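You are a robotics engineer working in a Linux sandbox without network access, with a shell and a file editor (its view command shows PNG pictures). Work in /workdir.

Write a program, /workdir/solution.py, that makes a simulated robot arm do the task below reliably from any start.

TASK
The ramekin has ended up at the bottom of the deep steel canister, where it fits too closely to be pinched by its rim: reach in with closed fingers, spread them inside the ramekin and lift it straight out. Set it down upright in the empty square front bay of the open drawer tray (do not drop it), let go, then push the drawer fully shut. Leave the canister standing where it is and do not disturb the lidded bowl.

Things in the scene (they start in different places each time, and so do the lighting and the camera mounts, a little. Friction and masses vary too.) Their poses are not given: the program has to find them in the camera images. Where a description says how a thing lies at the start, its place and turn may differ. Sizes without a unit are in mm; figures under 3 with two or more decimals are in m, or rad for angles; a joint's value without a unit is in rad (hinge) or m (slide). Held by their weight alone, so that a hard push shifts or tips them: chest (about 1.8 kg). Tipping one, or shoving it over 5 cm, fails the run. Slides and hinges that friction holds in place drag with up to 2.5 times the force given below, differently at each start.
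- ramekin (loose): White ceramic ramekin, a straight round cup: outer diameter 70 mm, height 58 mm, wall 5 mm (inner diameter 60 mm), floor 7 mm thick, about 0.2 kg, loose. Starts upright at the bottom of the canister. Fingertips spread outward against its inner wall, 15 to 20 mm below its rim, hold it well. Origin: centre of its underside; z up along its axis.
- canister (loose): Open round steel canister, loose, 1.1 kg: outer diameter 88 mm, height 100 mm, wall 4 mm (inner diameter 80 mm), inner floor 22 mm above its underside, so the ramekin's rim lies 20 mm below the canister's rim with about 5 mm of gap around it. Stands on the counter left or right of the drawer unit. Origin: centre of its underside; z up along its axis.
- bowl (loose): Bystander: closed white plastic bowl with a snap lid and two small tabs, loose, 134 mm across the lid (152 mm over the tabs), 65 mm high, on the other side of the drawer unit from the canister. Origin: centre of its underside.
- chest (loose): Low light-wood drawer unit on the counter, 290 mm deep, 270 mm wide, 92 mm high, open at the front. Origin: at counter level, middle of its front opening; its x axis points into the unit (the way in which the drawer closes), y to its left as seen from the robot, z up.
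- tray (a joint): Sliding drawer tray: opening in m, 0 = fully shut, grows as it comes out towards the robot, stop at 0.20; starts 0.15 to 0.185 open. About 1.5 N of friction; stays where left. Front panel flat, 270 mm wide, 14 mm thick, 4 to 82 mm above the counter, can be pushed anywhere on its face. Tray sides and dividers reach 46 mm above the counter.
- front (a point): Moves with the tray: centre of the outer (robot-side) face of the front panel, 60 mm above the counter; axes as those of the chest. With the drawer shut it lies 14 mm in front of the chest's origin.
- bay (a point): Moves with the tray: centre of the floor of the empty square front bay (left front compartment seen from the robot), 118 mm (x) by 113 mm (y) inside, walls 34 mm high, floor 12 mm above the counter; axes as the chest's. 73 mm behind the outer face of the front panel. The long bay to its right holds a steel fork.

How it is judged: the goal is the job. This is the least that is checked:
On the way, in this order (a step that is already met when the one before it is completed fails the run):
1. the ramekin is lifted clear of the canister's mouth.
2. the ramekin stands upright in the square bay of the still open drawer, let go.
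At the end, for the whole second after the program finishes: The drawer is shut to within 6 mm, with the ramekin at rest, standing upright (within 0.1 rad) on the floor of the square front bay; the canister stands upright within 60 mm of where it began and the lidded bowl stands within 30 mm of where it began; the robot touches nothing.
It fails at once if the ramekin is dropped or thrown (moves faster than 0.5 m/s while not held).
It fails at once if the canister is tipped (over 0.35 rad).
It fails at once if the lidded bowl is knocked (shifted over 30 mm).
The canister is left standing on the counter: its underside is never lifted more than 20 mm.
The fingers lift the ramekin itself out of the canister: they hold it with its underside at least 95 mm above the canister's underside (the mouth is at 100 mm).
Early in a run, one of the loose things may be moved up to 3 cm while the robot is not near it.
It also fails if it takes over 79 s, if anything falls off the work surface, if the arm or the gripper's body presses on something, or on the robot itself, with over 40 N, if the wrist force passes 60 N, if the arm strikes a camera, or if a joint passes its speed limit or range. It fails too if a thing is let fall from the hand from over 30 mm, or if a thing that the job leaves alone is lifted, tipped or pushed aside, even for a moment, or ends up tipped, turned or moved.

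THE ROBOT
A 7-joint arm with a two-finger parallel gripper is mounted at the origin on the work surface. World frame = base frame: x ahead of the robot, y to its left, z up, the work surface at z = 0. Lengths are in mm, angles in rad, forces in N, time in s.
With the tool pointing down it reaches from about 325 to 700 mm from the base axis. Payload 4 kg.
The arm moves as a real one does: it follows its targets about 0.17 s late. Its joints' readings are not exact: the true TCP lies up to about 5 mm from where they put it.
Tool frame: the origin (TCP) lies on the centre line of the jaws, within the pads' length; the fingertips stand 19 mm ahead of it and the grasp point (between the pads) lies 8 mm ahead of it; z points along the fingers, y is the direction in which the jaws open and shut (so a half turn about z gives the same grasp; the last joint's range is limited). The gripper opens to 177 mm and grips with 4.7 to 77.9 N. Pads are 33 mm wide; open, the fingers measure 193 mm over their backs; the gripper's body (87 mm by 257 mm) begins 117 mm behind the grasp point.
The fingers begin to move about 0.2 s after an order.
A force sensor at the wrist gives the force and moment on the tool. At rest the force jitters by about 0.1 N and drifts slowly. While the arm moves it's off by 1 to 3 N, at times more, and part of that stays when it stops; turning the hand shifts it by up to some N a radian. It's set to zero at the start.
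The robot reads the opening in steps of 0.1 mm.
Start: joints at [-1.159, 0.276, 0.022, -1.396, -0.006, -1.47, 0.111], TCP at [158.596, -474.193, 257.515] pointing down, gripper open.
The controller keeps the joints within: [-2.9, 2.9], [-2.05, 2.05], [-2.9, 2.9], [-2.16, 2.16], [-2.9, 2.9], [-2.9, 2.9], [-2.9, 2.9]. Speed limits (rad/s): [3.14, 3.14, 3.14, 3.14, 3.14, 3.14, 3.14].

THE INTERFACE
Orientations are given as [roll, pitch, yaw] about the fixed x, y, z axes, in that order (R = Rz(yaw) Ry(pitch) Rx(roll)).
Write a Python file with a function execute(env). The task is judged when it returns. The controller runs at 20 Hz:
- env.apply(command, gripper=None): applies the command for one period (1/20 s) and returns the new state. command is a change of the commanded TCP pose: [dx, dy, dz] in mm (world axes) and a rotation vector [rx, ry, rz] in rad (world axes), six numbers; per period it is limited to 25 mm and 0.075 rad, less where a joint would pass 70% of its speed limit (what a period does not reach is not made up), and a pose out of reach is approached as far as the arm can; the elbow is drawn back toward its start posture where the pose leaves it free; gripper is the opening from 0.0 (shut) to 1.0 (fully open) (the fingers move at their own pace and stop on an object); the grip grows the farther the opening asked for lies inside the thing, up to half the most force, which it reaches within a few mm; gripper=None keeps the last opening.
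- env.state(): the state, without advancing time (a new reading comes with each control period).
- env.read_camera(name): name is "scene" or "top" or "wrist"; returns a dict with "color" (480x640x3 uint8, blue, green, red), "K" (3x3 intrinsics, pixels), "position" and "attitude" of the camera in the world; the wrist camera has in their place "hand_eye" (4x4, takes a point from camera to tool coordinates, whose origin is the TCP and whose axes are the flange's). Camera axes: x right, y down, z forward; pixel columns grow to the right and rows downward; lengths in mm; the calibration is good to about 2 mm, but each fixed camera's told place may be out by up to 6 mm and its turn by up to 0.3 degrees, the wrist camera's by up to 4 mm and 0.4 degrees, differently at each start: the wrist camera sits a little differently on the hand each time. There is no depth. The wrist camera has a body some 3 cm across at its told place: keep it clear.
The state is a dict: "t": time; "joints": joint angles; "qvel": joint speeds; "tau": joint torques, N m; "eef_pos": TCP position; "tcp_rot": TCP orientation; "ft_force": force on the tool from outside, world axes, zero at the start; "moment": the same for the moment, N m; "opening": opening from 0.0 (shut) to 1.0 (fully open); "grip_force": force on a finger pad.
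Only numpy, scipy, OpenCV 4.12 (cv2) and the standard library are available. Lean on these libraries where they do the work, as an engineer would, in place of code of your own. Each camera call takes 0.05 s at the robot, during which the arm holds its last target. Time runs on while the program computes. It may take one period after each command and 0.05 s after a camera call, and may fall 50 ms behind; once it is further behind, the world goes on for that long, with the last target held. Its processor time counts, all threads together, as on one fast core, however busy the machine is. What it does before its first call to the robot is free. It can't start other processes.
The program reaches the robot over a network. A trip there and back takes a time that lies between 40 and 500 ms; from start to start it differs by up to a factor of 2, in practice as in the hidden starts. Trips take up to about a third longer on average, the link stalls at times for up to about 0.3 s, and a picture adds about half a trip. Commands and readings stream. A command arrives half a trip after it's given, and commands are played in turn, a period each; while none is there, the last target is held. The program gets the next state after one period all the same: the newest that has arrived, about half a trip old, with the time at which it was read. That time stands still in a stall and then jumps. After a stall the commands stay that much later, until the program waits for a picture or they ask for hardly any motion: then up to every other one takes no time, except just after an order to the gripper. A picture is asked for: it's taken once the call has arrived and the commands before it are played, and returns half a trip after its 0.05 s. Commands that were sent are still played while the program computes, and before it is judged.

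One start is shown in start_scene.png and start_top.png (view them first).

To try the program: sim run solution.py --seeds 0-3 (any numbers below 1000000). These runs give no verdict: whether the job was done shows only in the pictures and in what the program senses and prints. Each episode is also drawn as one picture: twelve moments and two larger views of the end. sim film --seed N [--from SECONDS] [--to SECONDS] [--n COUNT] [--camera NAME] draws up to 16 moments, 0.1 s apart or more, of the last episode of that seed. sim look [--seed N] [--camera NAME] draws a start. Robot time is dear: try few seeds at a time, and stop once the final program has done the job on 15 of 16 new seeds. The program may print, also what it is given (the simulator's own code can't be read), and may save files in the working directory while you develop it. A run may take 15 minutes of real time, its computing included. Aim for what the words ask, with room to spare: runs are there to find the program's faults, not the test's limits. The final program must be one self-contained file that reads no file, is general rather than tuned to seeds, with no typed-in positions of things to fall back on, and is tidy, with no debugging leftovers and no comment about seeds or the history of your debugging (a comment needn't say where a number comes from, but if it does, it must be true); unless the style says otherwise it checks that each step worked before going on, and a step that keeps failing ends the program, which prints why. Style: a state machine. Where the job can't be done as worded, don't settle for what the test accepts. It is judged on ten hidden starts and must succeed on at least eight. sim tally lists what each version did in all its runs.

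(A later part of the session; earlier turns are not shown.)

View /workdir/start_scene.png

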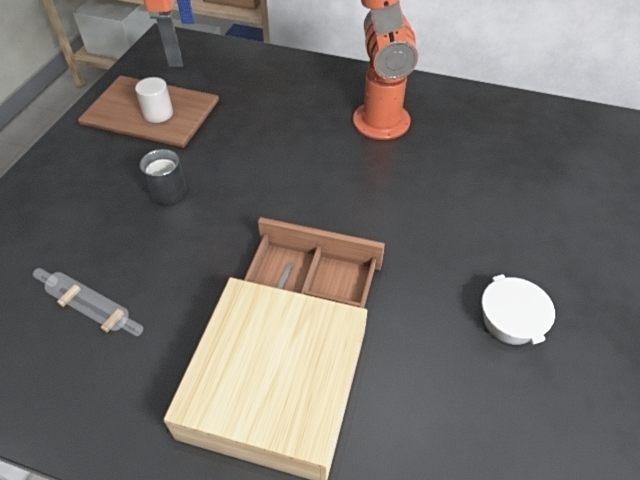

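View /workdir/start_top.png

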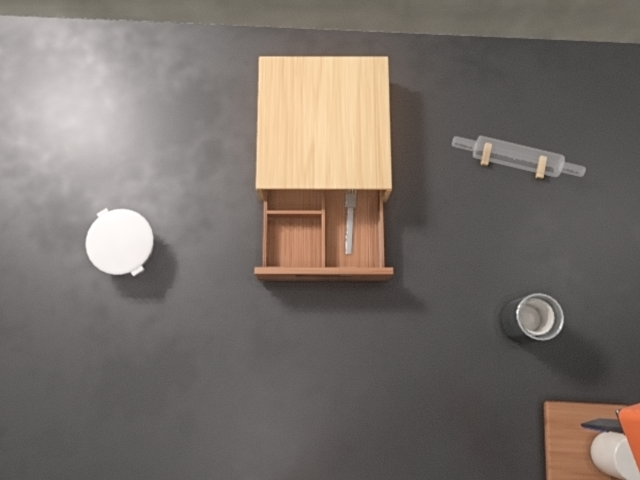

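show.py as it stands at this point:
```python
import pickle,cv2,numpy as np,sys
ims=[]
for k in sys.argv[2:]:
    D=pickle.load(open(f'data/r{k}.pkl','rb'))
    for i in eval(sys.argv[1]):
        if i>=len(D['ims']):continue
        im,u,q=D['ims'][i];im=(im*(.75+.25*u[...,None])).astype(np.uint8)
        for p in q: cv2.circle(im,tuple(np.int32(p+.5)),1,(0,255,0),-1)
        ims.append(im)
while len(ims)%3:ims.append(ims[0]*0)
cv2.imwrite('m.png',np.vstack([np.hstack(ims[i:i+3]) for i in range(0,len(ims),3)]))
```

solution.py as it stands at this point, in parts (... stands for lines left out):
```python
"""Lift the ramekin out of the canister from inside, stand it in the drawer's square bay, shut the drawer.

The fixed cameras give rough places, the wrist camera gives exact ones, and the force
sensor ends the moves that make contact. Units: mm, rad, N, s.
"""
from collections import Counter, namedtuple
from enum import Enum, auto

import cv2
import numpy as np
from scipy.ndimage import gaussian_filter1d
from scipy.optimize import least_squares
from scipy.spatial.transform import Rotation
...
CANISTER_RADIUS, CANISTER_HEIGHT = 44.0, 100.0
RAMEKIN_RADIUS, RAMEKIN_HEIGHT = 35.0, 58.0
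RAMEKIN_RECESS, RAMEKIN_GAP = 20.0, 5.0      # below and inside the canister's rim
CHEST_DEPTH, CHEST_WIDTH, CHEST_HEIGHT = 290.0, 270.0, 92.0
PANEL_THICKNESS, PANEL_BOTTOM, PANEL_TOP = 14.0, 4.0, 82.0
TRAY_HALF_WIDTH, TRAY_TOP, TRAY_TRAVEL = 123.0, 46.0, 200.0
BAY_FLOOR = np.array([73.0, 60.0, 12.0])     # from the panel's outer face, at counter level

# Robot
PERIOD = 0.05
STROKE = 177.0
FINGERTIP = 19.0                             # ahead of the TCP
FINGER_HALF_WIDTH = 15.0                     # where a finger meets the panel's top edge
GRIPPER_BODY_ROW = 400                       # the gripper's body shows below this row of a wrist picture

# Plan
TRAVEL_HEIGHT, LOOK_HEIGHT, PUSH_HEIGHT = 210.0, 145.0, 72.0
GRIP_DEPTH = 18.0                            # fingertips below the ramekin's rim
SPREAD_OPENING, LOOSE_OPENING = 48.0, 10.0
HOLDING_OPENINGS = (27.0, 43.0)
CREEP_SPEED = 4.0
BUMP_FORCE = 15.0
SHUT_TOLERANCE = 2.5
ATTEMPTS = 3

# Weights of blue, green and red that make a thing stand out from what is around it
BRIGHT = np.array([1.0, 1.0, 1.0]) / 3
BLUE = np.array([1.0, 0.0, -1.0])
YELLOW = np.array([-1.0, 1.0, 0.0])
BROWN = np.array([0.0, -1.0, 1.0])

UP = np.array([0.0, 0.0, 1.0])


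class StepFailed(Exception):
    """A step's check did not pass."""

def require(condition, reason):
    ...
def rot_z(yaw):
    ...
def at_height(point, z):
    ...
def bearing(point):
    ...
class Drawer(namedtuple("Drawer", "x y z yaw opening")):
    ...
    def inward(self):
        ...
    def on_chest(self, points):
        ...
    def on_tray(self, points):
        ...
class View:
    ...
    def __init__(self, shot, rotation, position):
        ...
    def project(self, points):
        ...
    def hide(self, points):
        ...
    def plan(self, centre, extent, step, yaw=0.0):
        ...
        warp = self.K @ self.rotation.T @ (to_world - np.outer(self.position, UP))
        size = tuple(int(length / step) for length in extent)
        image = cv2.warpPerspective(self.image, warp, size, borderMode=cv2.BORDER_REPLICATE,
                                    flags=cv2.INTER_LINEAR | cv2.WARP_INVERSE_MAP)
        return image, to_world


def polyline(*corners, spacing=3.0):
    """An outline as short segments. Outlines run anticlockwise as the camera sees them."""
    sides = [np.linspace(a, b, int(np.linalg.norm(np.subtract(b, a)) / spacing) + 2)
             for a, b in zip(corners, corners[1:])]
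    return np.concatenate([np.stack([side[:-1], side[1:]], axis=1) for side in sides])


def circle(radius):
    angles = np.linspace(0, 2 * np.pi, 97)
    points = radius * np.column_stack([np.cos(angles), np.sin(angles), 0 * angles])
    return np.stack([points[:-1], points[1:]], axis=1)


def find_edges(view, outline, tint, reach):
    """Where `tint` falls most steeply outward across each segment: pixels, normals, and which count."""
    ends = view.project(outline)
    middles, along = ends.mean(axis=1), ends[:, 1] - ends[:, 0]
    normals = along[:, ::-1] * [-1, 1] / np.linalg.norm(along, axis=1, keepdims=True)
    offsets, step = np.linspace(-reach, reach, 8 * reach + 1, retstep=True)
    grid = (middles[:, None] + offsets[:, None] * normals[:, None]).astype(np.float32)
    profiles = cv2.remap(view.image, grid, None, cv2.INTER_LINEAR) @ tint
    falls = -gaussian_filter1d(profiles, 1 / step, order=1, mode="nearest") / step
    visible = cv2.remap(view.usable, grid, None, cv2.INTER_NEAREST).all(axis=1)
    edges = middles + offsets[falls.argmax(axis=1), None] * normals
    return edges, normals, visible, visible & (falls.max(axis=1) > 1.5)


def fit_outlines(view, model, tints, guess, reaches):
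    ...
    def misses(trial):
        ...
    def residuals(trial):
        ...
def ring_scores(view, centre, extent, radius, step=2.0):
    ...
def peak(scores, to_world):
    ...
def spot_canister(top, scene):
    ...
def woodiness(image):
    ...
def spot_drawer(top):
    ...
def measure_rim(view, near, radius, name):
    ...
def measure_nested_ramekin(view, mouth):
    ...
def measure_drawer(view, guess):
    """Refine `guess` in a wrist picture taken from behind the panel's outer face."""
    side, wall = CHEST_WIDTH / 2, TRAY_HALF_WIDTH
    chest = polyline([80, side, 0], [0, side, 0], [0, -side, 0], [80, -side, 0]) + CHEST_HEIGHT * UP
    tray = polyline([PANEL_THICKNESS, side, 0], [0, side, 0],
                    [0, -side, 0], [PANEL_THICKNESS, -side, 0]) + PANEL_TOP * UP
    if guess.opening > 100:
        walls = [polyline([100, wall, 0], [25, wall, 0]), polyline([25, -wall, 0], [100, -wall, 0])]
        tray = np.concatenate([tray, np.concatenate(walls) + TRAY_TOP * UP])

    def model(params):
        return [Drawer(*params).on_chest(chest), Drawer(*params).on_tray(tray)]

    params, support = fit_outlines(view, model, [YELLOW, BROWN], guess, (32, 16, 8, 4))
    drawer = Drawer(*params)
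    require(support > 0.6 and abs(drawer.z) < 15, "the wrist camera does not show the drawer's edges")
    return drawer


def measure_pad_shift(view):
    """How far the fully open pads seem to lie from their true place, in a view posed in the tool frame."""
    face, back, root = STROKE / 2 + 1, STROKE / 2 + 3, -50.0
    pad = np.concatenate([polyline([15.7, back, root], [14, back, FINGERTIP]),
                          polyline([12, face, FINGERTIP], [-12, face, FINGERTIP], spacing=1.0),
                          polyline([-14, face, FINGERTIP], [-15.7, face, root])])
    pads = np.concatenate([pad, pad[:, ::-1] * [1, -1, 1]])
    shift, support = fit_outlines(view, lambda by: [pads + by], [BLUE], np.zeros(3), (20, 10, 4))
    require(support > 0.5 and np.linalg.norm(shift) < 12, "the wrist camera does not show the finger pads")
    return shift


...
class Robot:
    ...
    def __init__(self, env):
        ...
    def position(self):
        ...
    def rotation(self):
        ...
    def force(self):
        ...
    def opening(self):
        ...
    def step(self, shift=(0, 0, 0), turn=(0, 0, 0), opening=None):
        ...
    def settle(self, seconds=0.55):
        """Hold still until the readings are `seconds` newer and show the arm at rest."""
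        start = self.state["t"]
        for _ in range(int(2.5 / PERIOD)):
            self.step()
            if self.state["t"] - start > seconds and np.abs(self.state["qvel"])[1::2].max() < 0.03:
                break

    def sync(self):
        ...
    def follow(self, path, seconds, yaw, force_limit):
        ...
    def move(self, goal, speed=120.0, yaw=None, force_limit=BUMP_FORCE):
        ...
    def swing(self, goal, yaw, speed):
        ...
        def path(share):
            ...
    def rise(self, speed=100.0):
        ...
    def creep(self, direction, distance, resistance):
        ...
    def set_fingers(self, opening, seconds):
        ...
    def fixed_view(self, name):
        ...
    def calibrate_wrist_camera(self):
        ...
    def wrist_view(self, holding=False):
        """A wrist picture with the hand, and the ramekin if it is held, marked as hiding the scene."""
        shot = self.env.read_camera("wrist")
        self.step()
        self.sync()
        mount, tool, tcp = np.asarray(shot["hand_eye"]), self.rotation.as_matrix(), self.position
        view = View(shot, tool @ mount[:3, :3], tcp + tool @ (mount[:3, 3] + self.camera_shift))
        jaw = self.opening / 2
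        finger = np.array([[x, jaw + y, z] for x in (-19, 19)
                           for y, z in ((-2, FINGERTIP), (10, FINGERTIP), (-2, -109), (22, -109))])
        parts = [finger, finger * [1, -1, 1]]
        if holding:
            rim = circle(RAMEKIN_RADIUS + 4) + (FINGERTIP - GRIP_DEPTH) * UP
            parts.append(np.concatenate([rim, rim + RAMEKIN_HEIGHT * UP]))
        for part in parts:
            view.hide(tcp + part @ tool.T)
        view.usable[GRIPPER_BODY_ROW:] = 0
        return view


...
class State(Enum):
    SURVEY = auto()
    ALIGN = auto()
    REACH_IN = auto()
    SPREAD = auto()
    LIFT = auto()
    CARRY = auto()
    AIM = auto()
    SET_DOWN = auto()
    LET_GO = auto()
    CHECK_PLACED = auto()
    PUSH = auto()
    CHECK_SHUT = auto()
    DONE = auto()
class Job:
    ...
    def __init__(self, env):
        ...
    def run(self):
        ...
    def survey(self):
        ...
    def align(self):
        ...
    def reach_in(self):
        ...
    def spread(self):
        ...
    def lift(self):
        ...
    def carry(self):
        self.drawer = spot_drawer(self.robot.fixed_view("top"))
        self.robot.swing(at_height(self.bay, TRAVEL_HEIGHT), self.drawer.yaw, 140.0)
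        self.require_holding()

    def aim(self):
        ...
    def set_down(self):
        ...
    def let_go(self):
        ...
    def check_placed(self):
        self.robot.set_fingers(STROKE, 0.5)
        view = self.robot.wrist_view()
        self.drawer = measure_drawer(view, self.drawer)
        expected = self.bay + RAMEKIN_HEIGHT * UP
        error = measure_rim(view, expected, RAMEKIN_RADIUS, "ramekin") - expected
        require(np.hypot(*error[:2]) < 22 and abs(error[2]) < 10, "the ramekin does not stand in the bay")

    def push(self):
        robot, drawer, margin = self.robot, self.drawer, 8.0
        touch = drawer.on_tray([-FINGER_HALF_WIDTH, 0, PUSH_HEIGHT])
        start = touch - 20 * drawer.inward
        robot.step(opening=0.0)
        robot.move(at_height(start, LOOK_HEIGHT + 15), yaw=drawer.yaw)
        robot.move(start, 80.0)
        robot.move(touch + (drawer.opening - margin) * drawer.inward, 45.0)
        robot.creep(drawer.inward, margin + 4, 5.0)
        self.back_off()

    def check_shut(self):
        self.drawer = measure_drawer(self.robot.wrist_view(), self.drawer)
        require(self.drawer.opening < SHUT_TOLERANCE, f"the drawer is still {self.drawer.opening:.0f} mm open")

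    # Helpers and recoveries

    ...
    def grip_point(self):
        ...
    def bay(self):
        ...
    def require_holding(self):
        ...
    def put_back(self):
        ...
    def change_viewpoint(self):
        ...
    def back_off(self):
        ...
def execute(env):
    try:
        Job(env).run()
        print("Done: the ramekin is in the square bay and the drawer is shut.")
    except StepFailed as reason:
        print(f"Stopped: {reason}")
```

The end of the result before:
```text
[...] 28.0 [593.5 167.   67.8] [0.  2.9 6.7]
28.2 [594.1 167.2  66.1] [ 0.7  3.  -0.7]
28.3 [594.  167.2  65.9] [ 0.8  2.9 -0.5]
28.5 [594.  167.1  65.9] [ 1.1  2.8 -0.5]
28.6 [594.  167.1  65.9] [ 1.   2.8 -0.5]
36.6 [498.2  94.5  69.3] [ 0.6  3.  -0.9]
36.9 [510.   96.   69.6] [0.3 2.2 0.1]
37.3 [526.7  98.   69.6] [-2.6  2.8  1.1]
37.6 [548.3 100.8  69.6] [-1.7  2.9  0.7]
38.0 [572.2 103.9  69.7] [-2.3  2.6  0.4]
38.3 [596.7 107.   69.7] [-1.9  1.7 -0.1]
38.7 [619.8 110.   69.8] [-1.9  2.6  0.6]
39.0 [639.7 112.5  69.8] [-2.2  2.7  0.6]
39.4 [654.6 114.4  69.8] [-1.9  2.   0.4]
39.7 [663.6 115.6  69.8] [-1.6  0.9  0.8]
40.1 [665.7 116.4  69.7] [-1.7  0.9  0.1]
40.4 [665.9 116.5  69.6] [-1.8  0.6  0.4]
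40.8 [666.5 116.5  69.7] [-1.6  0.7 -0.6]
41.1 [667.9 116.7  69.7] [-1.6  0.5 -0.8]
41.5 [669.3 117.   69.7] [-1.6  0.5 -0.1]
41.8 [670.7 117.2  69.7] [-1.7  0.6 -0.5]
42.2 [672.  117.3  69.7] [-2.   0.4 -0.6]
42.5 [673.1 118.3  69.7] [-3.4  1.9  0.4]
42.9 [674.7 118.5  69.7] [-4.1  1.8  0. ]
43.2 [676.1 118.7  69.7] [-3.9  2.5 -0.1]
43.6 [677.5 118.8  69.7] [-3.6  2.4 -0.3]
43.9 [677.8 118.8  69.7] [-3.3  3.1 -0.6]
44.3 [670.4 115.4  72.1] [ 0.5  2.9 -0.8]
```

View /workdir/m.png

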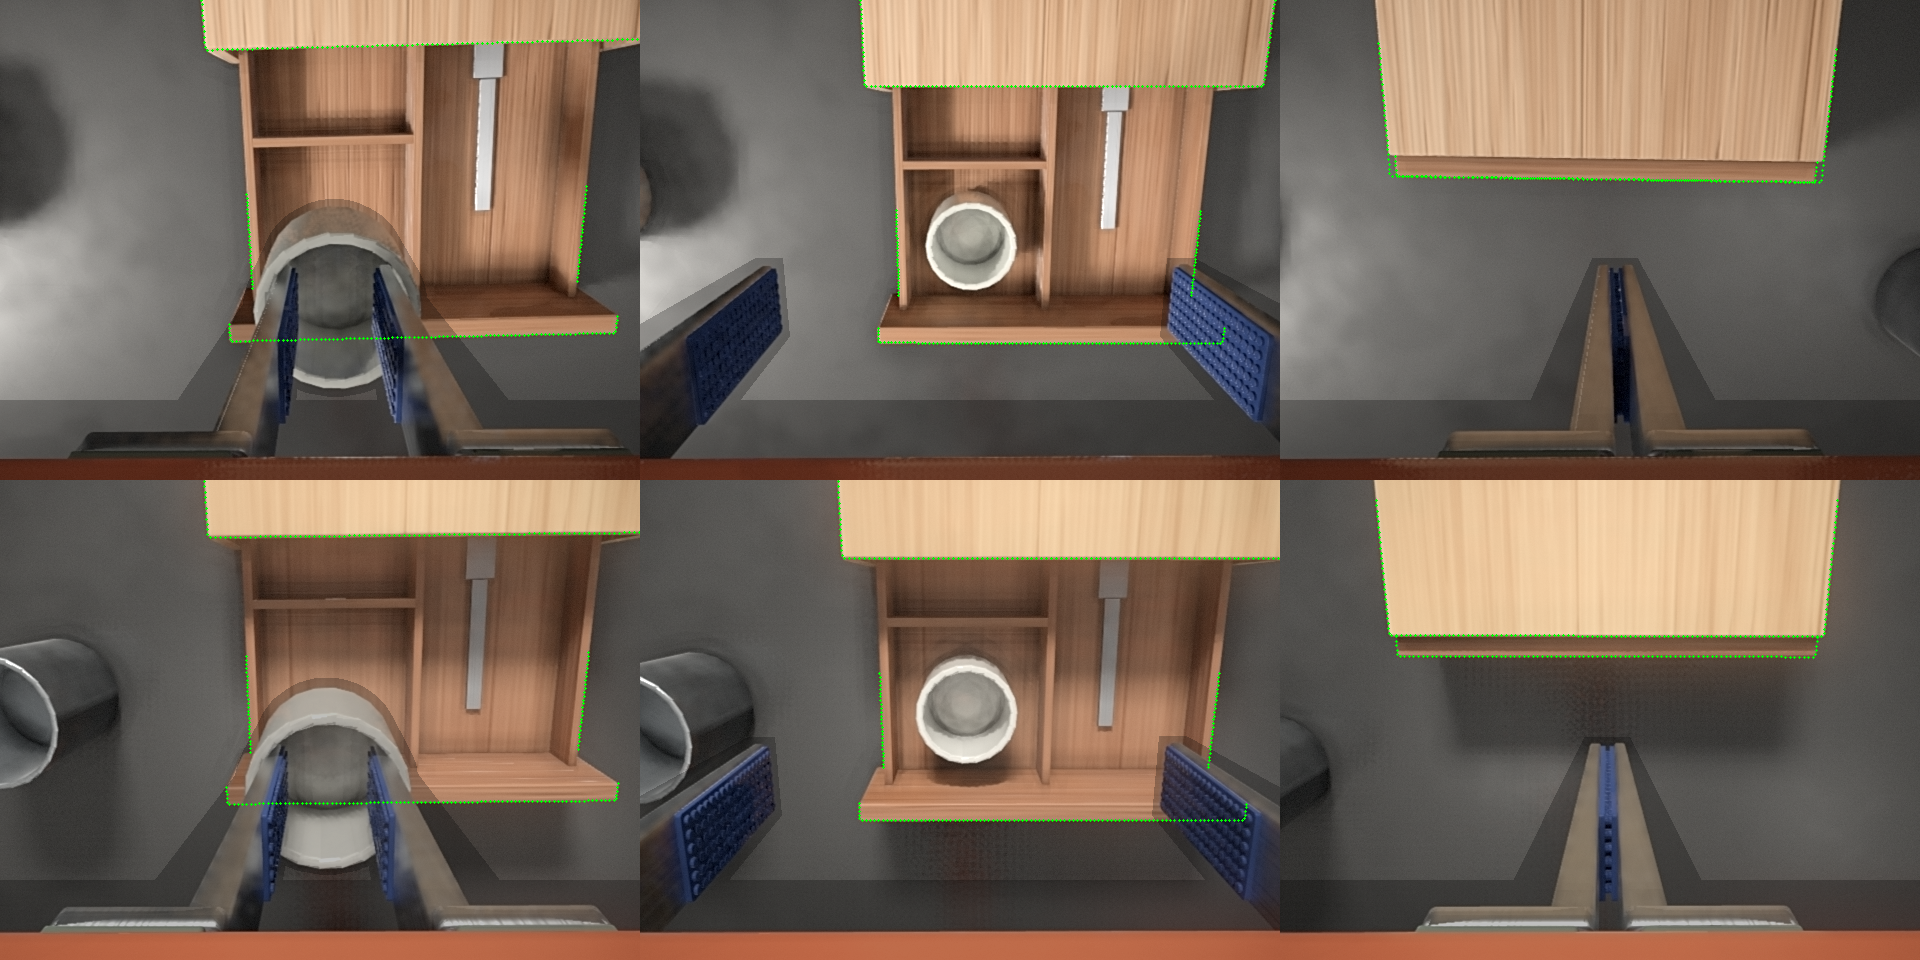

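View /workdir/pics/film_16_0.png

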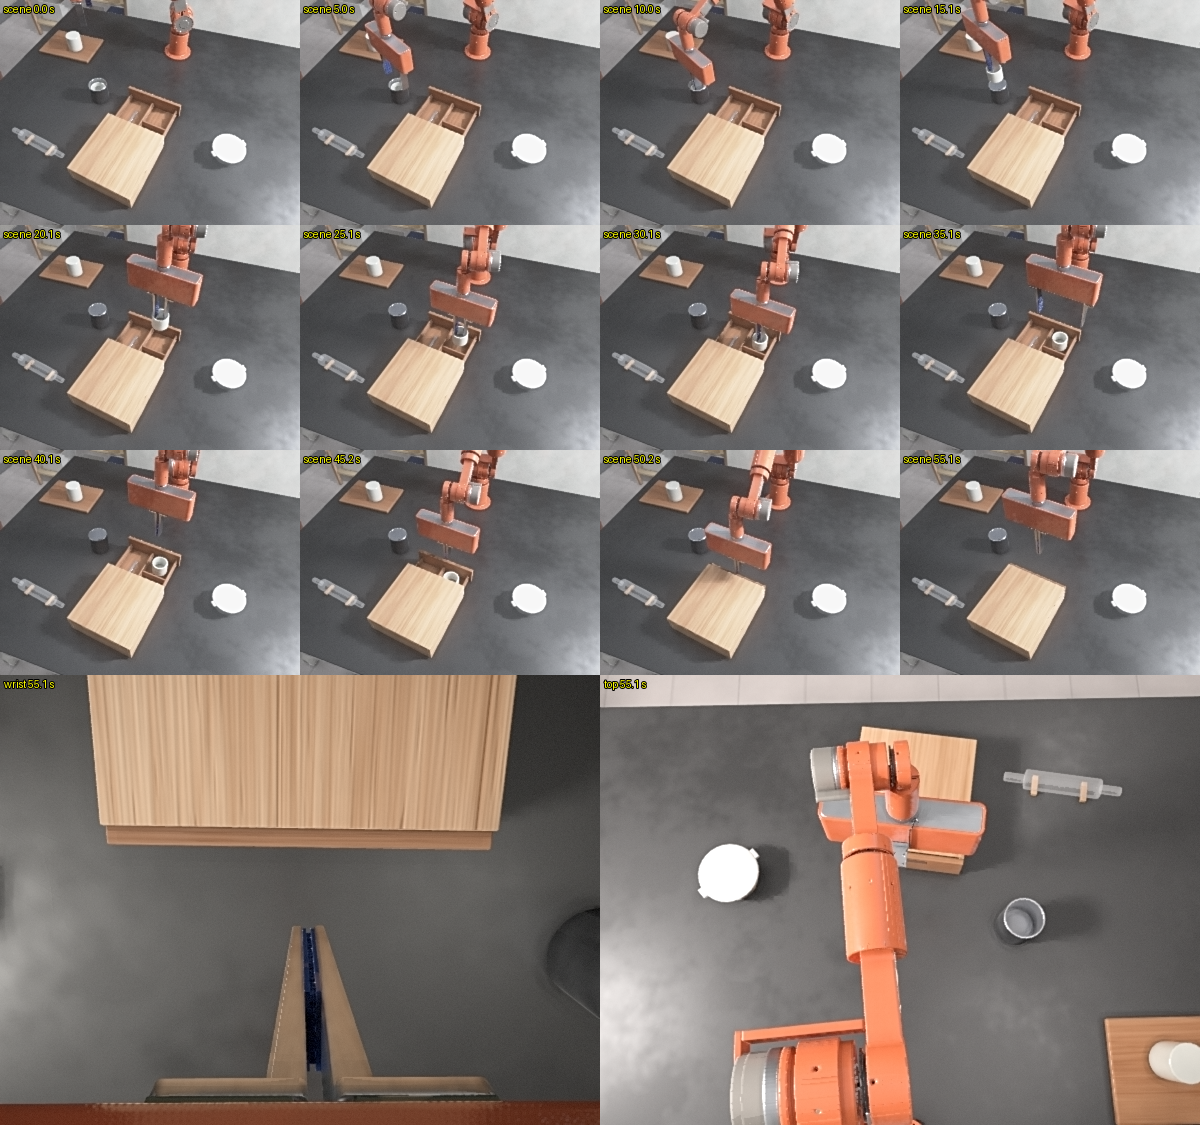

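```bash
cd /workdir; python3 - <<'E'
s=open('solution.py').read()
def rep(a,b):
    global s
    assert s.count(a)==1,a
    s=s.replace(a,b)
rep('''YELLOW = np.array([-1.0, 1.0, 0.0])
BROWN = np.array([0.0, -1.0, 1.0])
''','''WOOD = np.array([-1.0, 0.0, 1.0])
LIGHT_WOOD = np.array([0.0, 1.0, -0.6])
''')
rep('''    chest = polyline([80, side, 0], [0, side, 0], [0, -side, 0], [80, -side, 0]) + CHEST_HEIGHT * UP
    tray = polyline([PANEL_THICKNESS, side, 0], [0, side, 0],
                    [0, -side, 0], [PANEL_THICKNESS, -side, 0]) + PANEL_TOP * UP
    if guess.opening > 100:
        walls = [polyline([100, wall, 0], [25, wall, 0]), polyline([25, -wall, 0], [100, -wall, 0])]
        tray = np.concatenate([tray, np.concatenate(walls) + TRAY_TOP * UP])

    def model(params):
        return [Drawer(*params).on_chest(chest), Drawer(*params).on_tray(tray)]

    params, support = fit_outlines(view, model, [YELLOW, BROWN], guess, (32, 16, 8, 4))
    drawer = Drawer(*params)
    require(support > 0.6 and abs(drawer.z) < 15, "the wrist camera does not show the drawer's edges")
''','''    chest_front = line([0, side, CHEST_HEIGHT], [0, -side, CHEST_HEIGHT])
    chest_sides = mirrored(line([80, side, CHEST_HEIGHT], [0, side, CHEST_HEIGHT]))
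    tray_left = [line([PANEL_THICKNESS, side, PANEL_TOP], [0, side, PANEL_TOP]),
                 line([0, side, PANEL_TOP], [0, 0, PANEL_TOP])]
    if guess.opening > 100:
        tray_left.append(line([100, wall, TRAY_TOP], [25, wall, TRAY_TOP]))
    tray = mirrored(*tray_left)

    def model(params):
        trial = Drawer(*params)
        return [trial.on_chest(chest_front), np.concatenate([trial.on_chest(chest_sides), trial.on_tray(tray)])]

    params, support = fit_outlines(view, model, [LIGHT_WOOD, WOOD], guess, (32, 16, 8, 4))
    drawer = Drawer(*params)
    require(support > 0.5 and abs(drawer.z) < 15 and -4 < drawer.opening < TRAY_TRAVEL + 4,
            "the wrist camera does not show the drawer's edges")
''')
a=s.index('def polyline');b=s.index('def circle')
s=s[:a]+'''def line(start, end, spacing=3.0):
    """A piece of outline as short segments. Outlines run anticlockwise as the camera sees them."""
    points = np.linspace(start, end, int(np.linalg.norm(np.subtract(end, start)) / spacing) + 2)
    return np.stack([points[:-1], points[1:]], axis=1)


def mirrored(*pieces):
    """Pieces of outline together with their mirror images in y."""
    half = np.concatenate(pieces)
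    return np.concatenate([half, half[:, ::-1] * [1, -1, 1]])


'''+s[b:]
a=s.index('    pad = np.conc');b=s.index('    shift, support = fit_outlines(view, lambda by')
s=s[:a]+'''    pads = mirrored(line([15.7, back, root], [14, back, FINGERTIP]),
                    line([12, face, FINGERTIP], [-12, face, FINGERTIP], spacing=1.0),
                    line([-14, face, FINGERTIP], [-15.7, face, root]))
'''+s[b:]
rep("FINGER_HALF_WIDTH = 15.0                     # where a finger meets the panel's top edge","FINGER_HALF_WIDTH = 16.5")
rep("TRAVEL_HEIGHT, LOOK_HEIGHT, PUSH_HEIGHT = 210.0, 145.0, 72.0","""TRAVEL_HEIGHT, LOOK_HEIGHT = 210.0, 145.0
PUSH_START_HEIGHT, PUSH_END_HEIGHT = 86.0, 62.0
PUSH_OVERTRAVEL = 1.0""")
a=s.index('    def push(self)');b=s.index('    def check_shut')
s=s[:a]+'''    def push(self):
        """The fingers slide down the panel as they push, so their friction presses the chest onto the counter."""
        robot, drawer = self.robot, self.drawer
        start = drawer.on_tray([-FINGER_HALF_WIDTH - 20, 0, PUSH_START_HEIGHT])
        end = drawer.on_tray([-FINGER_HALF_WIDTH + drawer.opening + PUSH_OVERTRAVEL, 0, PUSH_END_HEIGHT])
        robot.step(opening=0.0)
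        robot.move(at_height(start, LOOK_HEIGHT + 15), yaw=drawer.yaw)
        robot.move(start, 80.0)
        robot.move(end, 35.0)
        self.back_off()

'''+s[b:]
rep('''            self.step()
            if self.state["t"] - start > seconds and np.abs(self.state["qvel"])[1::2].max() < 0.03:
''','''            time, position = self.state["t"], self.position
            self.step()
            if self.state["t"] > max(time, start + seconds) and np.linalg.norm(self.position - position) < 0.25:
''')
rep('''        self.drawer = spot_drawer(self.robot.fixed_view("top"))
        self.robot.swing(at_height(self.bay, TRAVEL_HEIGHT), self.drawer.yaw, 140.0)
''','''        """Stop where the wrist camera sees both the front panel and the chest."""
        self.drawer = spot_drawer(self.robot.fixed_view("top"))
        self.robot.swing(self.drawer.on_tray([85, 45, TRAVEL_HEIGHT + 20]), self.drawer.yaw, 140.0)
''')
rep("sensor ends the moves that make contact.","sensor guards the moves and feels the touchdown.")
rep("and the force\nsensor","and the force sensor\n") if False else None
open('solution.py','w').write(s)
E
cat > t6.py <<'E'
import solution as S,pickle,numpy as np,sys
from solution import *
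np.set_printoptions(precision=2,suppress=True,linewidth=200)
of=S.fit_outlines;last=[0]
def f(*a):
    p,s=of(*a);last[0]=s;return p,s
S.fit_outlines=f;rng=np.random.default_rng(0)
for n in sys.argv[1:]:
    sh=pickle.load(open(f'data/r{n}.pkl','rb'))['shots']
    class E:
        k=0
        def state(s):return sh[s.k][2]
        def apply(s,*a):return s.state()
        def read_camera(s,n):return sh[s.k][1]
    e=E();r=Robot(e);r.calibrate_wrist_camera()
    e.k=k=max(i for i,x in enumerate(sh) if x[0]=='top');d=spot_drawer(r.fixed_view('top'));print(n,np.array(d))
    for e.k in range(k+1,len(sh)):
        r.step();v=r.wrist_view(25<r.opening<45)
        d=measure_drawer(v,d._replace(opening=0) if r.opening<5 else d);s=last[0];ok=rej=0
        for i in range(12):
            try: ok+=np.abs(np.array(measure_drawer(v,Drawer(*(np.array(d)+rng.uniform(-1,1,5)*[14,14,4,.03,8]))))-d).max()<1
            except StepFailed: rej+=1
        print('  ',np.array(d),round(s,2),'ok',ok,'rejected',rej,'wrong',12-ok-rej)
E
python3 t6.py 276659 258265
```

```text
276659 [640.2  -23.86   0.    -0.15 182.  ]
   [638.64 -22.67  -2.61  -0.13 178.43] 0.85 ok 12 rejected 0 wrong 0
   [638.12 -22.59  -2.45  -0.13 178.33] 0.86 ok 12 rejected 0 wrong 0
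   [638.19 -23.11  -1.85  -0.13 177.97] 0.86 ok 12 rejected 0 wrong 0
   [638.32 -22.86  -2.66  -0.13 179.04] 0.9 ok 11 rejected 0 wrong 1
   [638.23 -22.81  -2.59  -0.13 178.95] 0.83 ok 12 rejected 0 wrong 0
   [638.29 -22.81  -1.99  -0.13 178.76] 0.86 ok 12 rejected 0 wrong 0
   [643.5  -19.23  -0.72  -0.14   0.27] 1.0 ok 12 rejected 0 wrong 0
258265 [694.1  124.     0.     0.13 166.  ]
   [703.53 121.54  -2.33   0.13 162.03] 0.94 ok 12 rejected 0 wrong 0
   [703.43 121.65  -2.2    0.13 162.34] 0.9 ok 12 rejected 0 wrong 0
   [708.33 122.54  -1.01   0.13   0.2 ] 1.0 ok 12 rejected 0 wrong 0
```

```bash
cd /workdir; cat solution.py dbg_tail.py > dbg.py; for s in 6 8 10; do sim run dbg.py --seeds $s; done; python3 show.py '[3,4,-2]' 296908 289581 296032; cat > pf.py <<'E'
import pickle,numpy as np,sys
np.set_printoptions(precision=1,suppress=True,linewidth=200)
for k in sys.argv[1:]:
    D=pickle.load(open(f'data/r{k}.pkl','rb'));m=dict(D['marks']);L=D['log']
    seg=L[m['push']+70:m['check_shut']-40:12]
    for a in (0,2):print(k,'xyz'[a],np.array([l['ft_force'][a]-seg[0]['ft_force'][a] for l in seg]))
E
python3 pf.py 296908 289581 296032
```

View /workdir/m.png

```text
seed 6: ran (47.94 s, 0.24 s of it while the program computed)
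  peaks (forces smoothed over 0.04 s; joint_speed as a share of its limit): {'wrist_N': 6.07, 'joint_speed': 0.2}
  printed:
    survey t=0.0 o=177.0 dF=0.0 [-0.19  0.13 -4.08]@0.92
    align t=7.6 o=130.1 dF=3.9 [440.4  324.33  95.97]@1.00 [440.75 323.77  96.3 ]@1.00 [-0.06  0.87]@0.56
    reach_in t=12.2 o=0.4 dF=1.3
    spread t=14.3 o=36.1 dF=0.7
    lift t=18.6 o=36.1 dF=3.1
    carry t=21.4 o=36.1 dF=2.0
    aim t=21.7 o=36.1 dF=0.1 [654.61  81.4   -1.97  -0.03 184.18]@0.89
    set_down t=28.8 o=36.1 dF=3.0 creep True 11.4
    let_go t=32.1 o=10.1 dF=4.6
    check_placed t=33.6 o=177.0 dF=0.5 [654.87  81.45  -2.18  -0.03 184.44]@0.92 [530.53 145.7   66.5 ]@1.00
    push t=46.2 o=0.4 dF=6.6
    check_shut t=46.5 o=0.4 dF=0.2 [655.33  80.88  -0.99  -0.03   0.07]@1.00
    Done: the ramekin is in the square bay and the drawer is shut.
    id 296908
seed 6 drawn, picture: /workdir/pics/film_17_6.png
1 run
seed 8: ran (46.65 s, 0.23 s of it while the program computed)
  peaks (forces smoothed over 0.04 s; joint_speed as a share of its limit): {'wrist_N': 6.2, 'joint_speed': 0.21}
  printed:
    survey t=0.0 o=177.0 dF=0.0 [-0.92 -2.3  -2.05]@0.87
    align t=6.8 o=130.1 dF=4.9 [440.79 236.2   96.45]@1.00 [440.69 236.04  96.66]@0.98 [-0.39 -0.72]@0.76
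    reach_in t=11.4 o=0.4 dF=1.2
    spread t=13.5 o=34.6 dF=0.7
    lift t=17.8 o=34.6 dF=2.5
    carry t=20.5 o=34.6 dF=1.8
    aim t=20.8 o=34.6 dF=0.4 [717.26  11.52  -2.06   0.08 180.35]@0.88
    set_down t=27.9 o=34.6 dF=3.5 creep True 11.6
    let_go t=31.2 o=10.1 dF=5.1
    check_placed t=32.7 o=177.0 dF=0.4 [717.51  11.89  -1.71   0.08 180.24]@0.90 [590.28  60.94  66.86]@0.98
    push t=45.0 o=0.4 dF=7.1
    check_shut t=45.2 o=0.4 dF=0.2 [717.91  11.86  -1.1    0.08   0.2 ]@1.00
    Done: the ramekin is in the square bay and the drawer is shut.
    id 289581
seed 8 drawn, picture: /workdir/pics/film_18_8.png
1 run
seed 10: ran (45.39 s, 0.23 s of it while the program computed)
  peaks (forces smoothed over 0.04 s; joint_speed as a share of its limit): {'wrist_N': 8.87, 'joint_speed': 0.18}
  printed:
    survey t=0.0 o=177.0 dF=0.0 [-2.13 -3.8   1.12]@0.92
    align t=5.1 o=130.1 dF=2.4 [ 591.75 -392.47   95.4 ]@1.00 [ 591.05 -392.97   96.07]@1.00 [0.52 2.16]@0.76
    reach_in t=9.8 o=0.4 dF=1.1
    spread t=11.9 o=32.2 dF=1.3
    lift t=16.2 o=32.2 dF=1.6
    carry t=19.6 o=32.2 dF=1.5
    aim t=19.8 o=32.2 dF=0.5 [ 625.75 -114.47   -1.24   -0.09  167.48]@0.90
    set_down t=27.0 o=32.2 dF=3.7 creep True 12.4
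    let_go t=30.3 o=10.1 dF=4.8
    check_placed t=31.8 o=177.0 dF=0.4 [ 625.87 -114.58   -1.95   -0.09  167.94]@0.88 [526.77 -43.9   66.46]@0.99
    push t=43.7 o=0.4 dF=9.1
    check_shut t=44.0 o=0.4 dF=0.2 [ 625.93 -115.08   -0.74   -0.09    0.1 ]@1.00
    Done: the ramekin is in the square bay and the drawer is shut.
    id 296032
seed 10 drawn, picture: /workdir/pics/film_19_10.png
1 run
296908 x [ 0.  -0.2 -0.7 -4.5 -3.9 -4.1 -3.7 -3.8 -3.9 -3.4 -3.5 -0.3]
296908 z [ 0.  -0.5  0.2  3.7  3.7  4.5  3.3  3.6  3.5  3.   4.3 -1. ]
289581 x [ 0.  -0.7 -2.4 -2.6 -2.6 -3.  -2.8 -2.4 -2.7 -2.7 -4.8 -0.9]
289581 z [ 0.  -0.1  1.7  2.5  2.6  1.7  2.4  1.7  2.1  1.8  3.6  0.5]
296032 x [ 0.  -0.1 -3.  -2.9 -2.5 -2.6 -2.7 -2.4 -2.  -5.3  2.4]
296032 z [ 0.  -0.   2.7  2.7  2.   2.4  2.6  2.8  2.3  5.3 -1.7]
```

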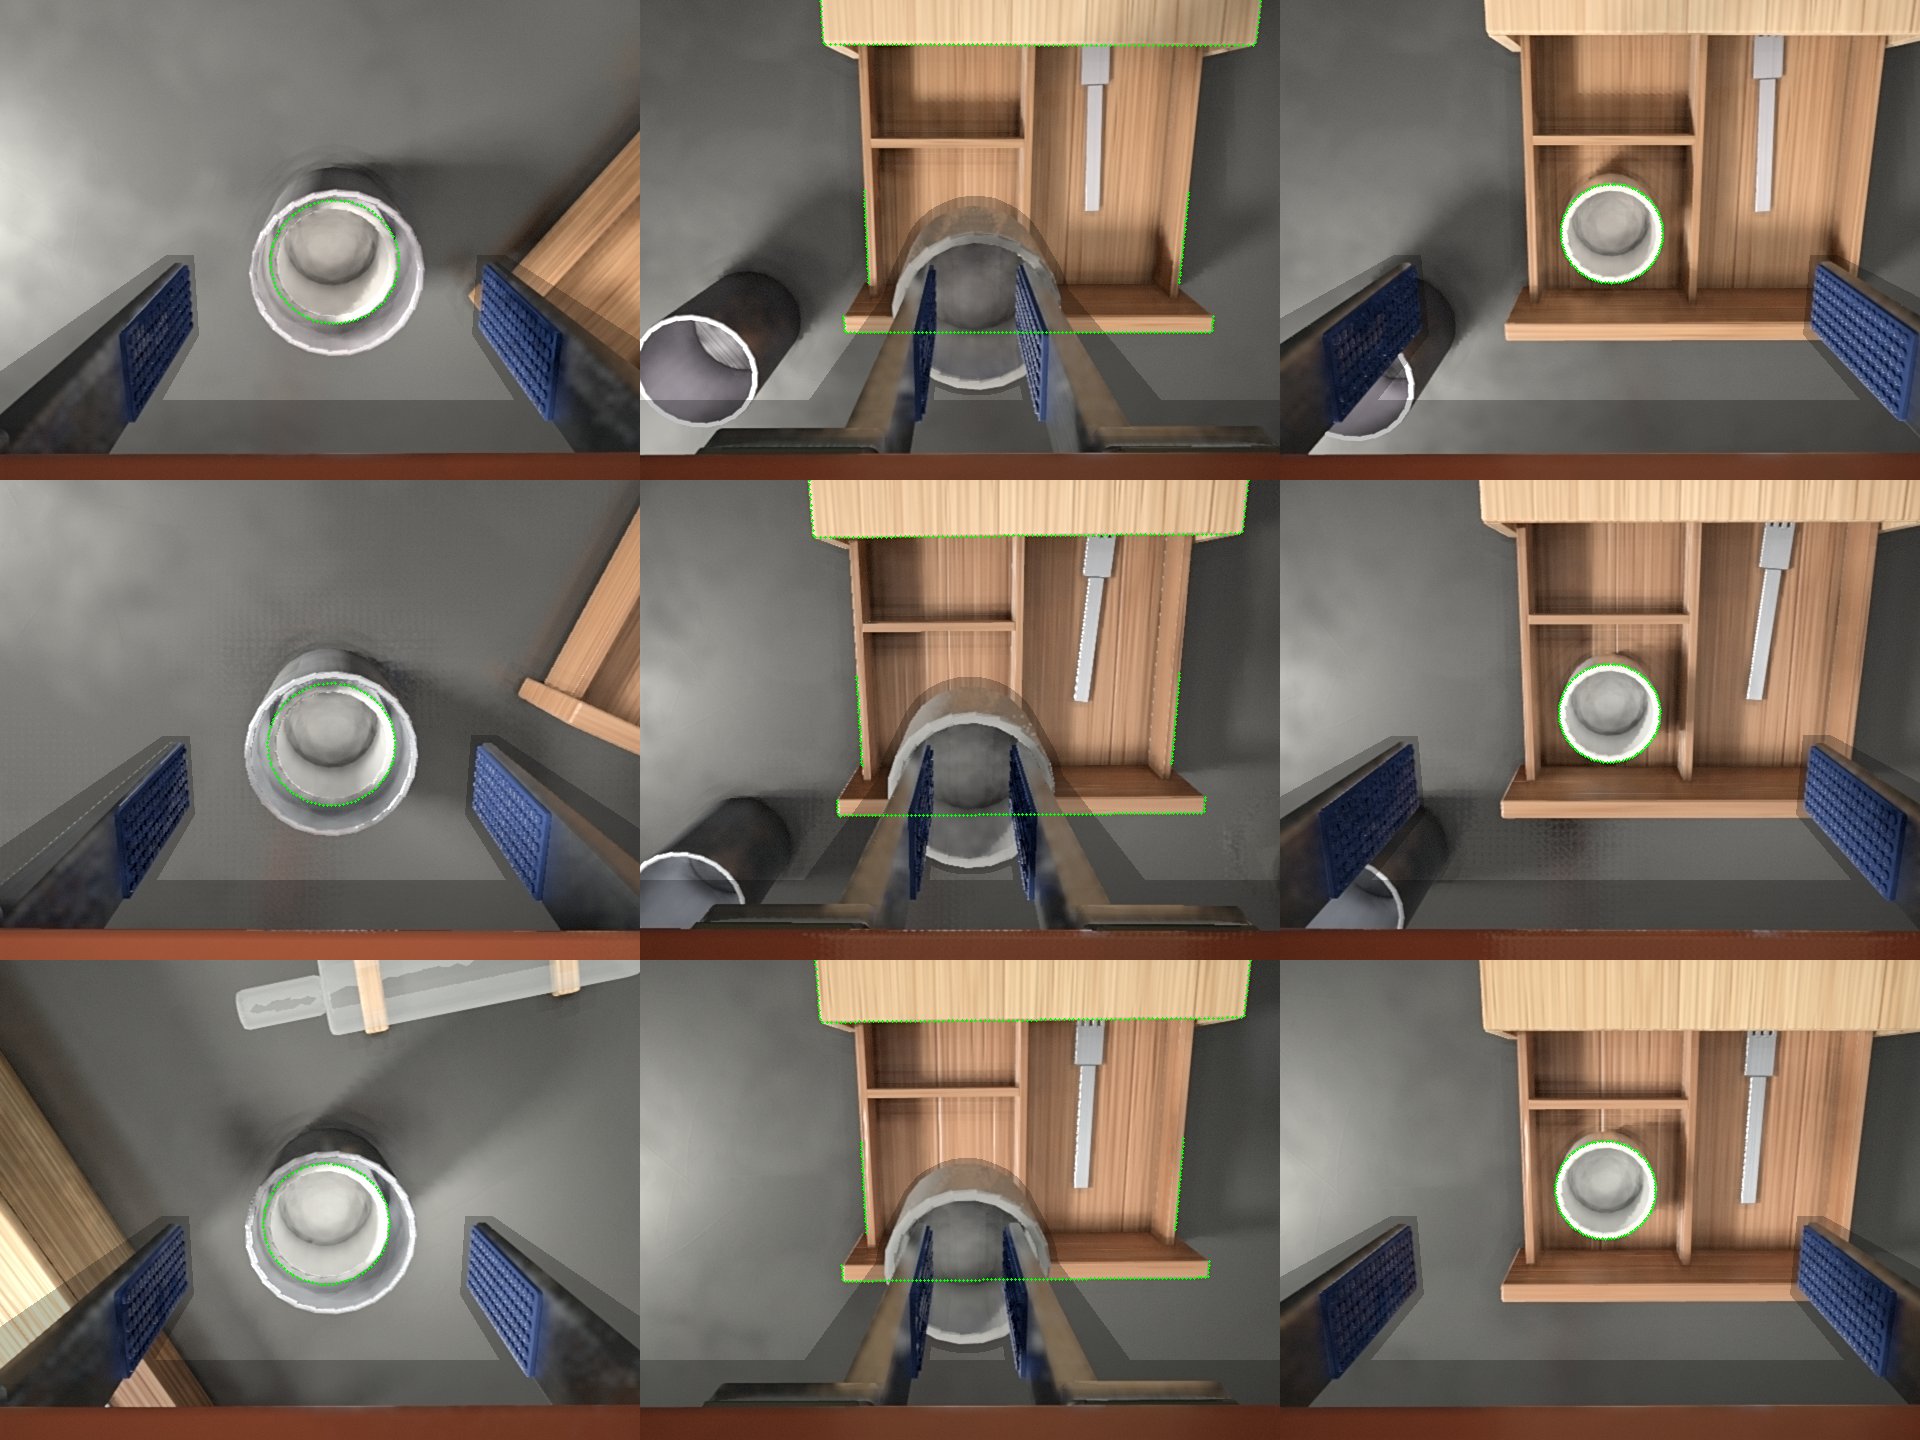

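```bash
cd /workdir; cat > t7.py <<'E'
import pickle,numpy as np,sys,cv2
from solution import *
np.set_printoptions(precision=2,suppress=True,linewidth=200);ims=[]
for n in sys.argv[1:]:
    D=pickle.load(open(f'data/r{n}.pkl','rb'));sh=D['shots'];m=dict(D['marks']);L=D['log']
    H=np.array(sh[0][1]['hand_eye']);p=H[:3,3]-measure_pad_shift(View(sh[0][1],H[:3,:3],H[:3,3]))
    v=View(sh[6][1],H[:3,:3],p);im=cv2.resize(sh[6][1]['color'],None,fx=2.5,fy=2.5,interpolation=cv2.INTER_CUBIC)
    for r,z in((35,1),(30,1),(35,59)):
        for q in v.project(circle(r)[::2,0]+z*UP):cv2.circle(im,tuple(np.int32(q*2.5+1.25)),1,(0,255,0) if z<5 else (0,0,255),-1)
    ims.append(im[450:1050,530:1130])
    print(n,L[m['spread']-1]['eef_pos'],L[m['lift']-1]['eef_pos'],L[m['lift']-1]['opening']*177,L[m['lift']-1]['grip_force'])
while len(ims)%3:ims.append(ims[0]*0)
cv2.imwrite('m.png',np.vstack([np.hstack(ims[i:i+3]) for i in range(0,len(ims),3)]))
E
python3 t7.py 276659 258265 296908 289581 296032
```

View /workdir/m.png

```text
276659 [ 484.03 -276.36   77.64] [ 483.98 -276.25   77.57] 33.98320180383314 30.67304918726478
258265 [557.56 382.48  78.23] [557.64 382.49  78.25] 36.20518038331455 31.56542140567808
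296908 [440.69 324.64  77.26] [440.97 324.98  77.43] 36.07447576099211 30.819959722398096
289581 [440.33 235.34  77.67] [440.61 235.62  77.86] 34.63672491544532 32.72992691979596
296032 [ 591.53 -390.78   76.98] [ 591.14 -390.57   76.71] 32.15333709131906 33.66019789600102
```

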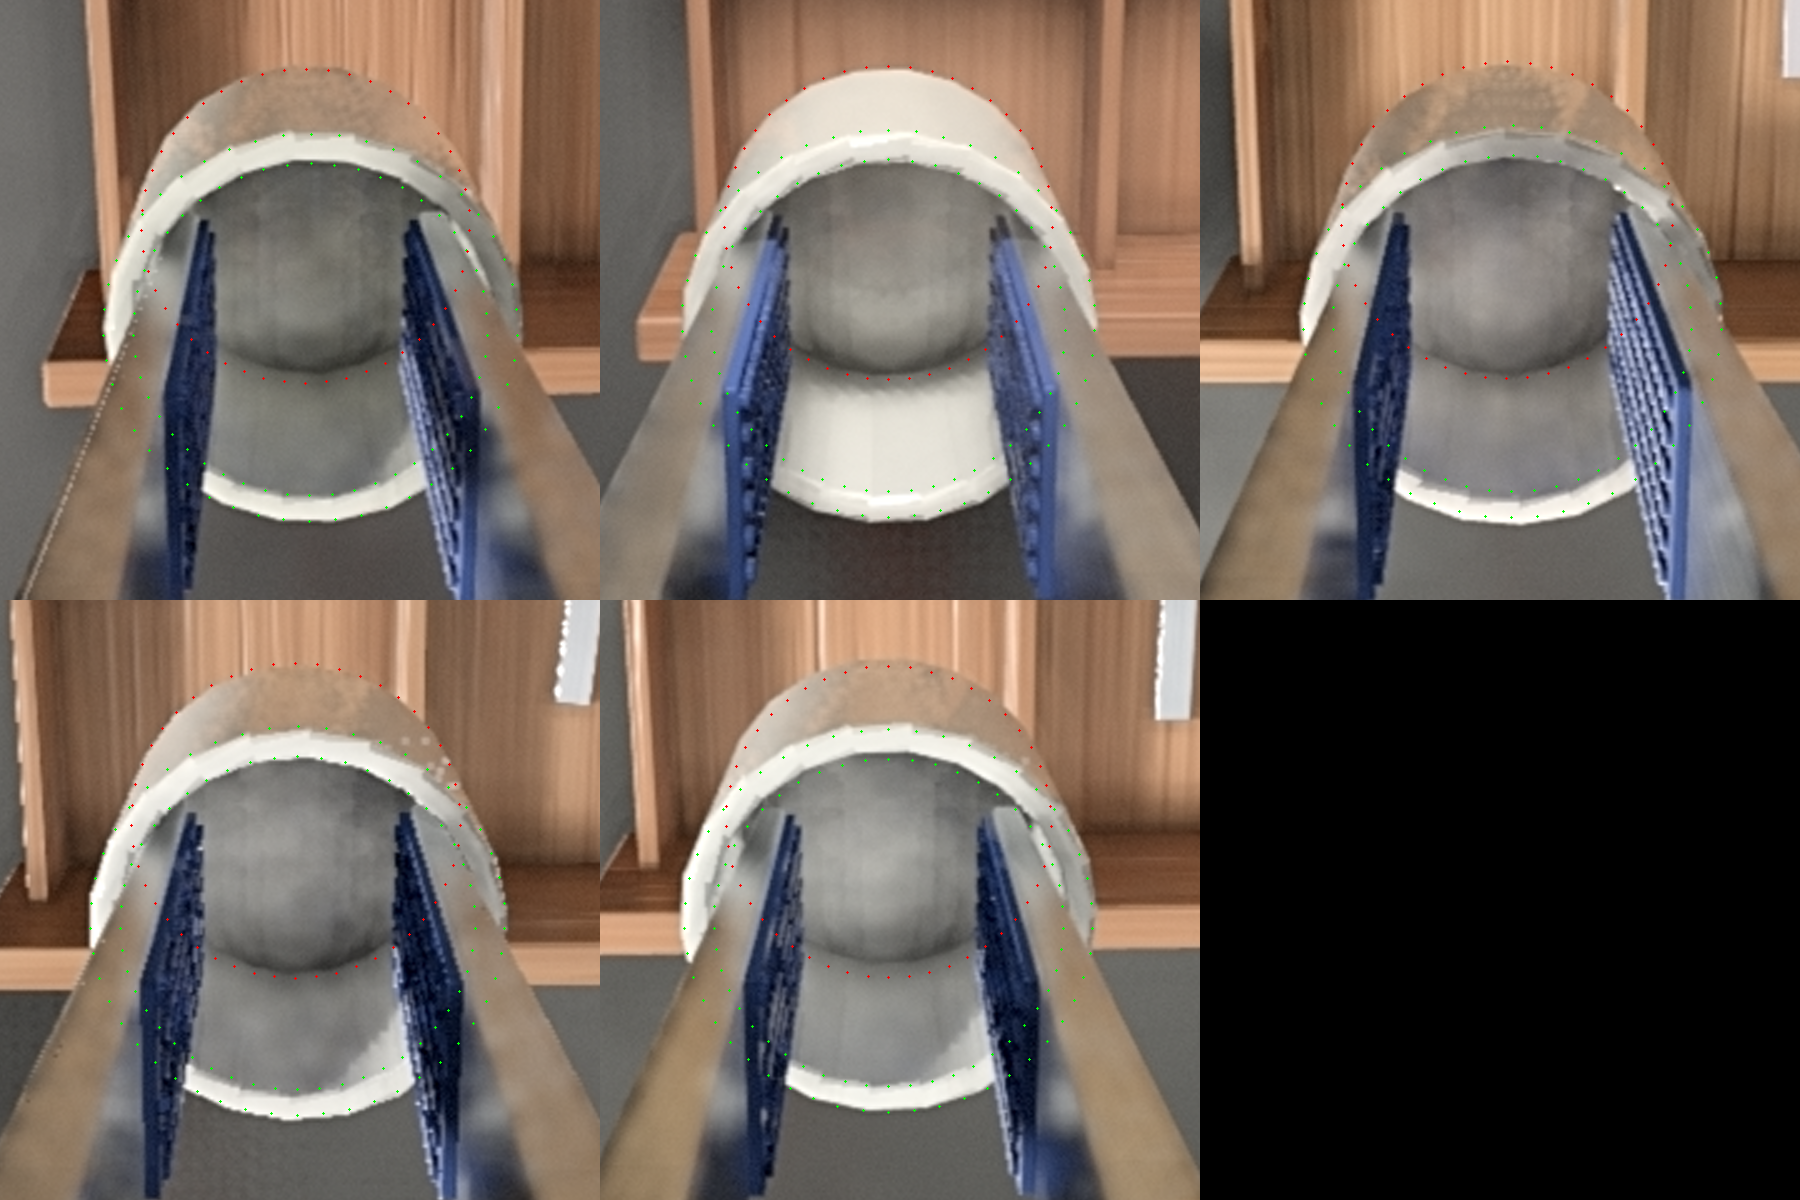

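```bash
cd /workdir; python3 - <<'E'
s=open('solution.py').read()
def rep(a,b):
    global s
    assert s.count(a)==1,a
    s=s.replace(a,b)
rep("(27.0, 43.0)","(25.0, 43.0)")
rep('''        require(np.hypot(*error[:2]) < 22 and abs(error[2]) < 10, "the ramekin does not stand in the bay")
''','''        offset = np.hypot(*error[:2])
        require(offset < 22 and abs(error[2]) < 10, "the ramekin does not stand in the bay")
        print(f"The ramekin stands {offset:.1f} mm from the centre of the bay.")
''')
rep('''mm open")

''','''mm open")
        print(f"The drawer is shut to {abs(self.drawer.opening):.1f} mm.")

''')
rep('''        print("Done: the ramekin is in the square bay and the drawer is shut.")\n''','''        print("Done.")\n''')
rep("pixels, normals, and which count.","pixels, normals, visible, found.")
open('solution.py','w').write(s)
E
sed -n 1,50p solution.py; sim run solution.py --seeds 100-103
```

```text
"""Lift the ramekin out of the canister from inside, stand it in the drawer's square bay, shut the drawer.

The fixed cameras give rough places, the wrist camera gives exact ones, and the force
sensor guards the moves and feels the touchdown. Units: mm, rad, N, s.
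"""
from collections import Counter, namedtuple
from enum import Enum, auto

import cv2
import numpy as np
from scipy.ndimage import gaussian_filter1d
from scipy.optimize import least_squares
from scipy.spatial.transform import Rotation

# Things
CANISTER_RADIUS, CANISTER_HEIGHT = 44.0, 100.0
RAMEKIN_RADIUS, RAMEKIN_HEIGHT = 35.0, 58.0
RAMEKIN_RECESS, RAMEKIN_GAP = 20.0, 5.0      # below and inside the canister's rim
CHEST_DEPTH, CHEST_WIDTH, CHEST_HEIGHT = 290.0, 270.0, 92.0
PANEL_THICKNESS, PANEL_BOTTOM, PANEL_TOP = 14.0, 4.0, 82.0
TRAY_HALF_WIDTH, TRAY_TOP, TRAY_TRAVEL = 123.0, 46.0, 200.0
BAY_FLOOR = np.array([73.0, 60.0, 12.0])     # from the panel's outer face, at counter level

# Robot
PERIOD = 0.05
STROKE = 177.0
FINGERTIP = 19.0                             # ahead of the TCP
FINGER_HALF_WIDTH = 16.5
GRIPPER_BODY_ROW = 400                       # the gripper's body shows below this row of a wrist picture

# Plan
TRAVEL_HEIGHT, LOOK_HEIGHT = 210.0, 145.0
PUSH_START_HEIGHT, PUSH_END_HEIGHT = 86.0, 62.0
PUSH_OVERTRAVEL = 1.0
GRIP_DEPTH = 18.0                            # fingertips below the ramekin's rim
SPREAD_OPENING, LOOSE_OPENING = 48.0, 10.0
HOLDING_OPENINGS = (25.0, 43.0)
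CREEP_SPEED = 4.0
BUMP_FORCE = 15.0
SHUT_TOLERANCE = 2.5
ATTEMPTS = 3

# Weights of blue, green and red that make a thing stand out from what is around it
BRIGHT = np.array([1.0, 1.0, 1.0]) / 3
BLUE = np.array([1.0, 0.0, -1.0])
WOOD = np.array([-1.0, 0.0, 1.0])
LIGHT_WOOD = np.array([0.0, 1.0, -0.6])

UP = np.array([0.0, 0.0, 1.0])

seed 100: ran (47.52 s, 0.12 s of it while the program computed)
  peaks (forces smoothed over 0.04 s; joint_speed as a share of its limit): {'wrist_N': 6.13, 'joint_speed': 0.2}
  printed:
    The ramekin stands 0.2 mm from the centre of the bay.
    The drawer is shut to 0.0 mm.
    Done.
seed 101: ran (46.46 s, 0.11 s of it while the program computed)
  peaks (forces smoothed over 0.04 s; joint_speed as a share of its limit): {'wrist_N': 8.05, 'joint_speed': 0.19}
  printed:
    The ramekin stands 0.3 mm from the centre of the bay.
    The drawer is shut to 0.2 mm.
    Done.
seed 102: ran (45.97 s, 0.12 s of it while the program computed)
  peaks (forces smoothed over 0.04 s; joint_speed as a share of its limit): {'wrist_N': 6.43, 'joint_speed': 0.19}
  printed:
    The ramekin stands 1.9 mm from the centre of the bay.
    The drawer is shut to 0.1 mm.
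    Done.
seed 103: ran (48.72 s, 0.15 s of it while the program computed)
  peaks (forces smoothed over 0.04 s; joint_speed as a share of its limit): {'wrist_N': 5.97, 'joint_speed': 0.2}
  printed:
    The ramekin stands 0.2 mm from the centre of the bay.
    The drawer is shut to 0.1 mm.
    Done.
seed 100 drawn, picture: /workdir/pics/film_23_100.png
seed 101 drawn, picture: /workdir/pics/film_23_101.png
seed 102 drawn, picture: /workdir/pics/film_23_102.png
seed 103 drawn, picture: /workdir/pics/film_23_103.png
4 run
```

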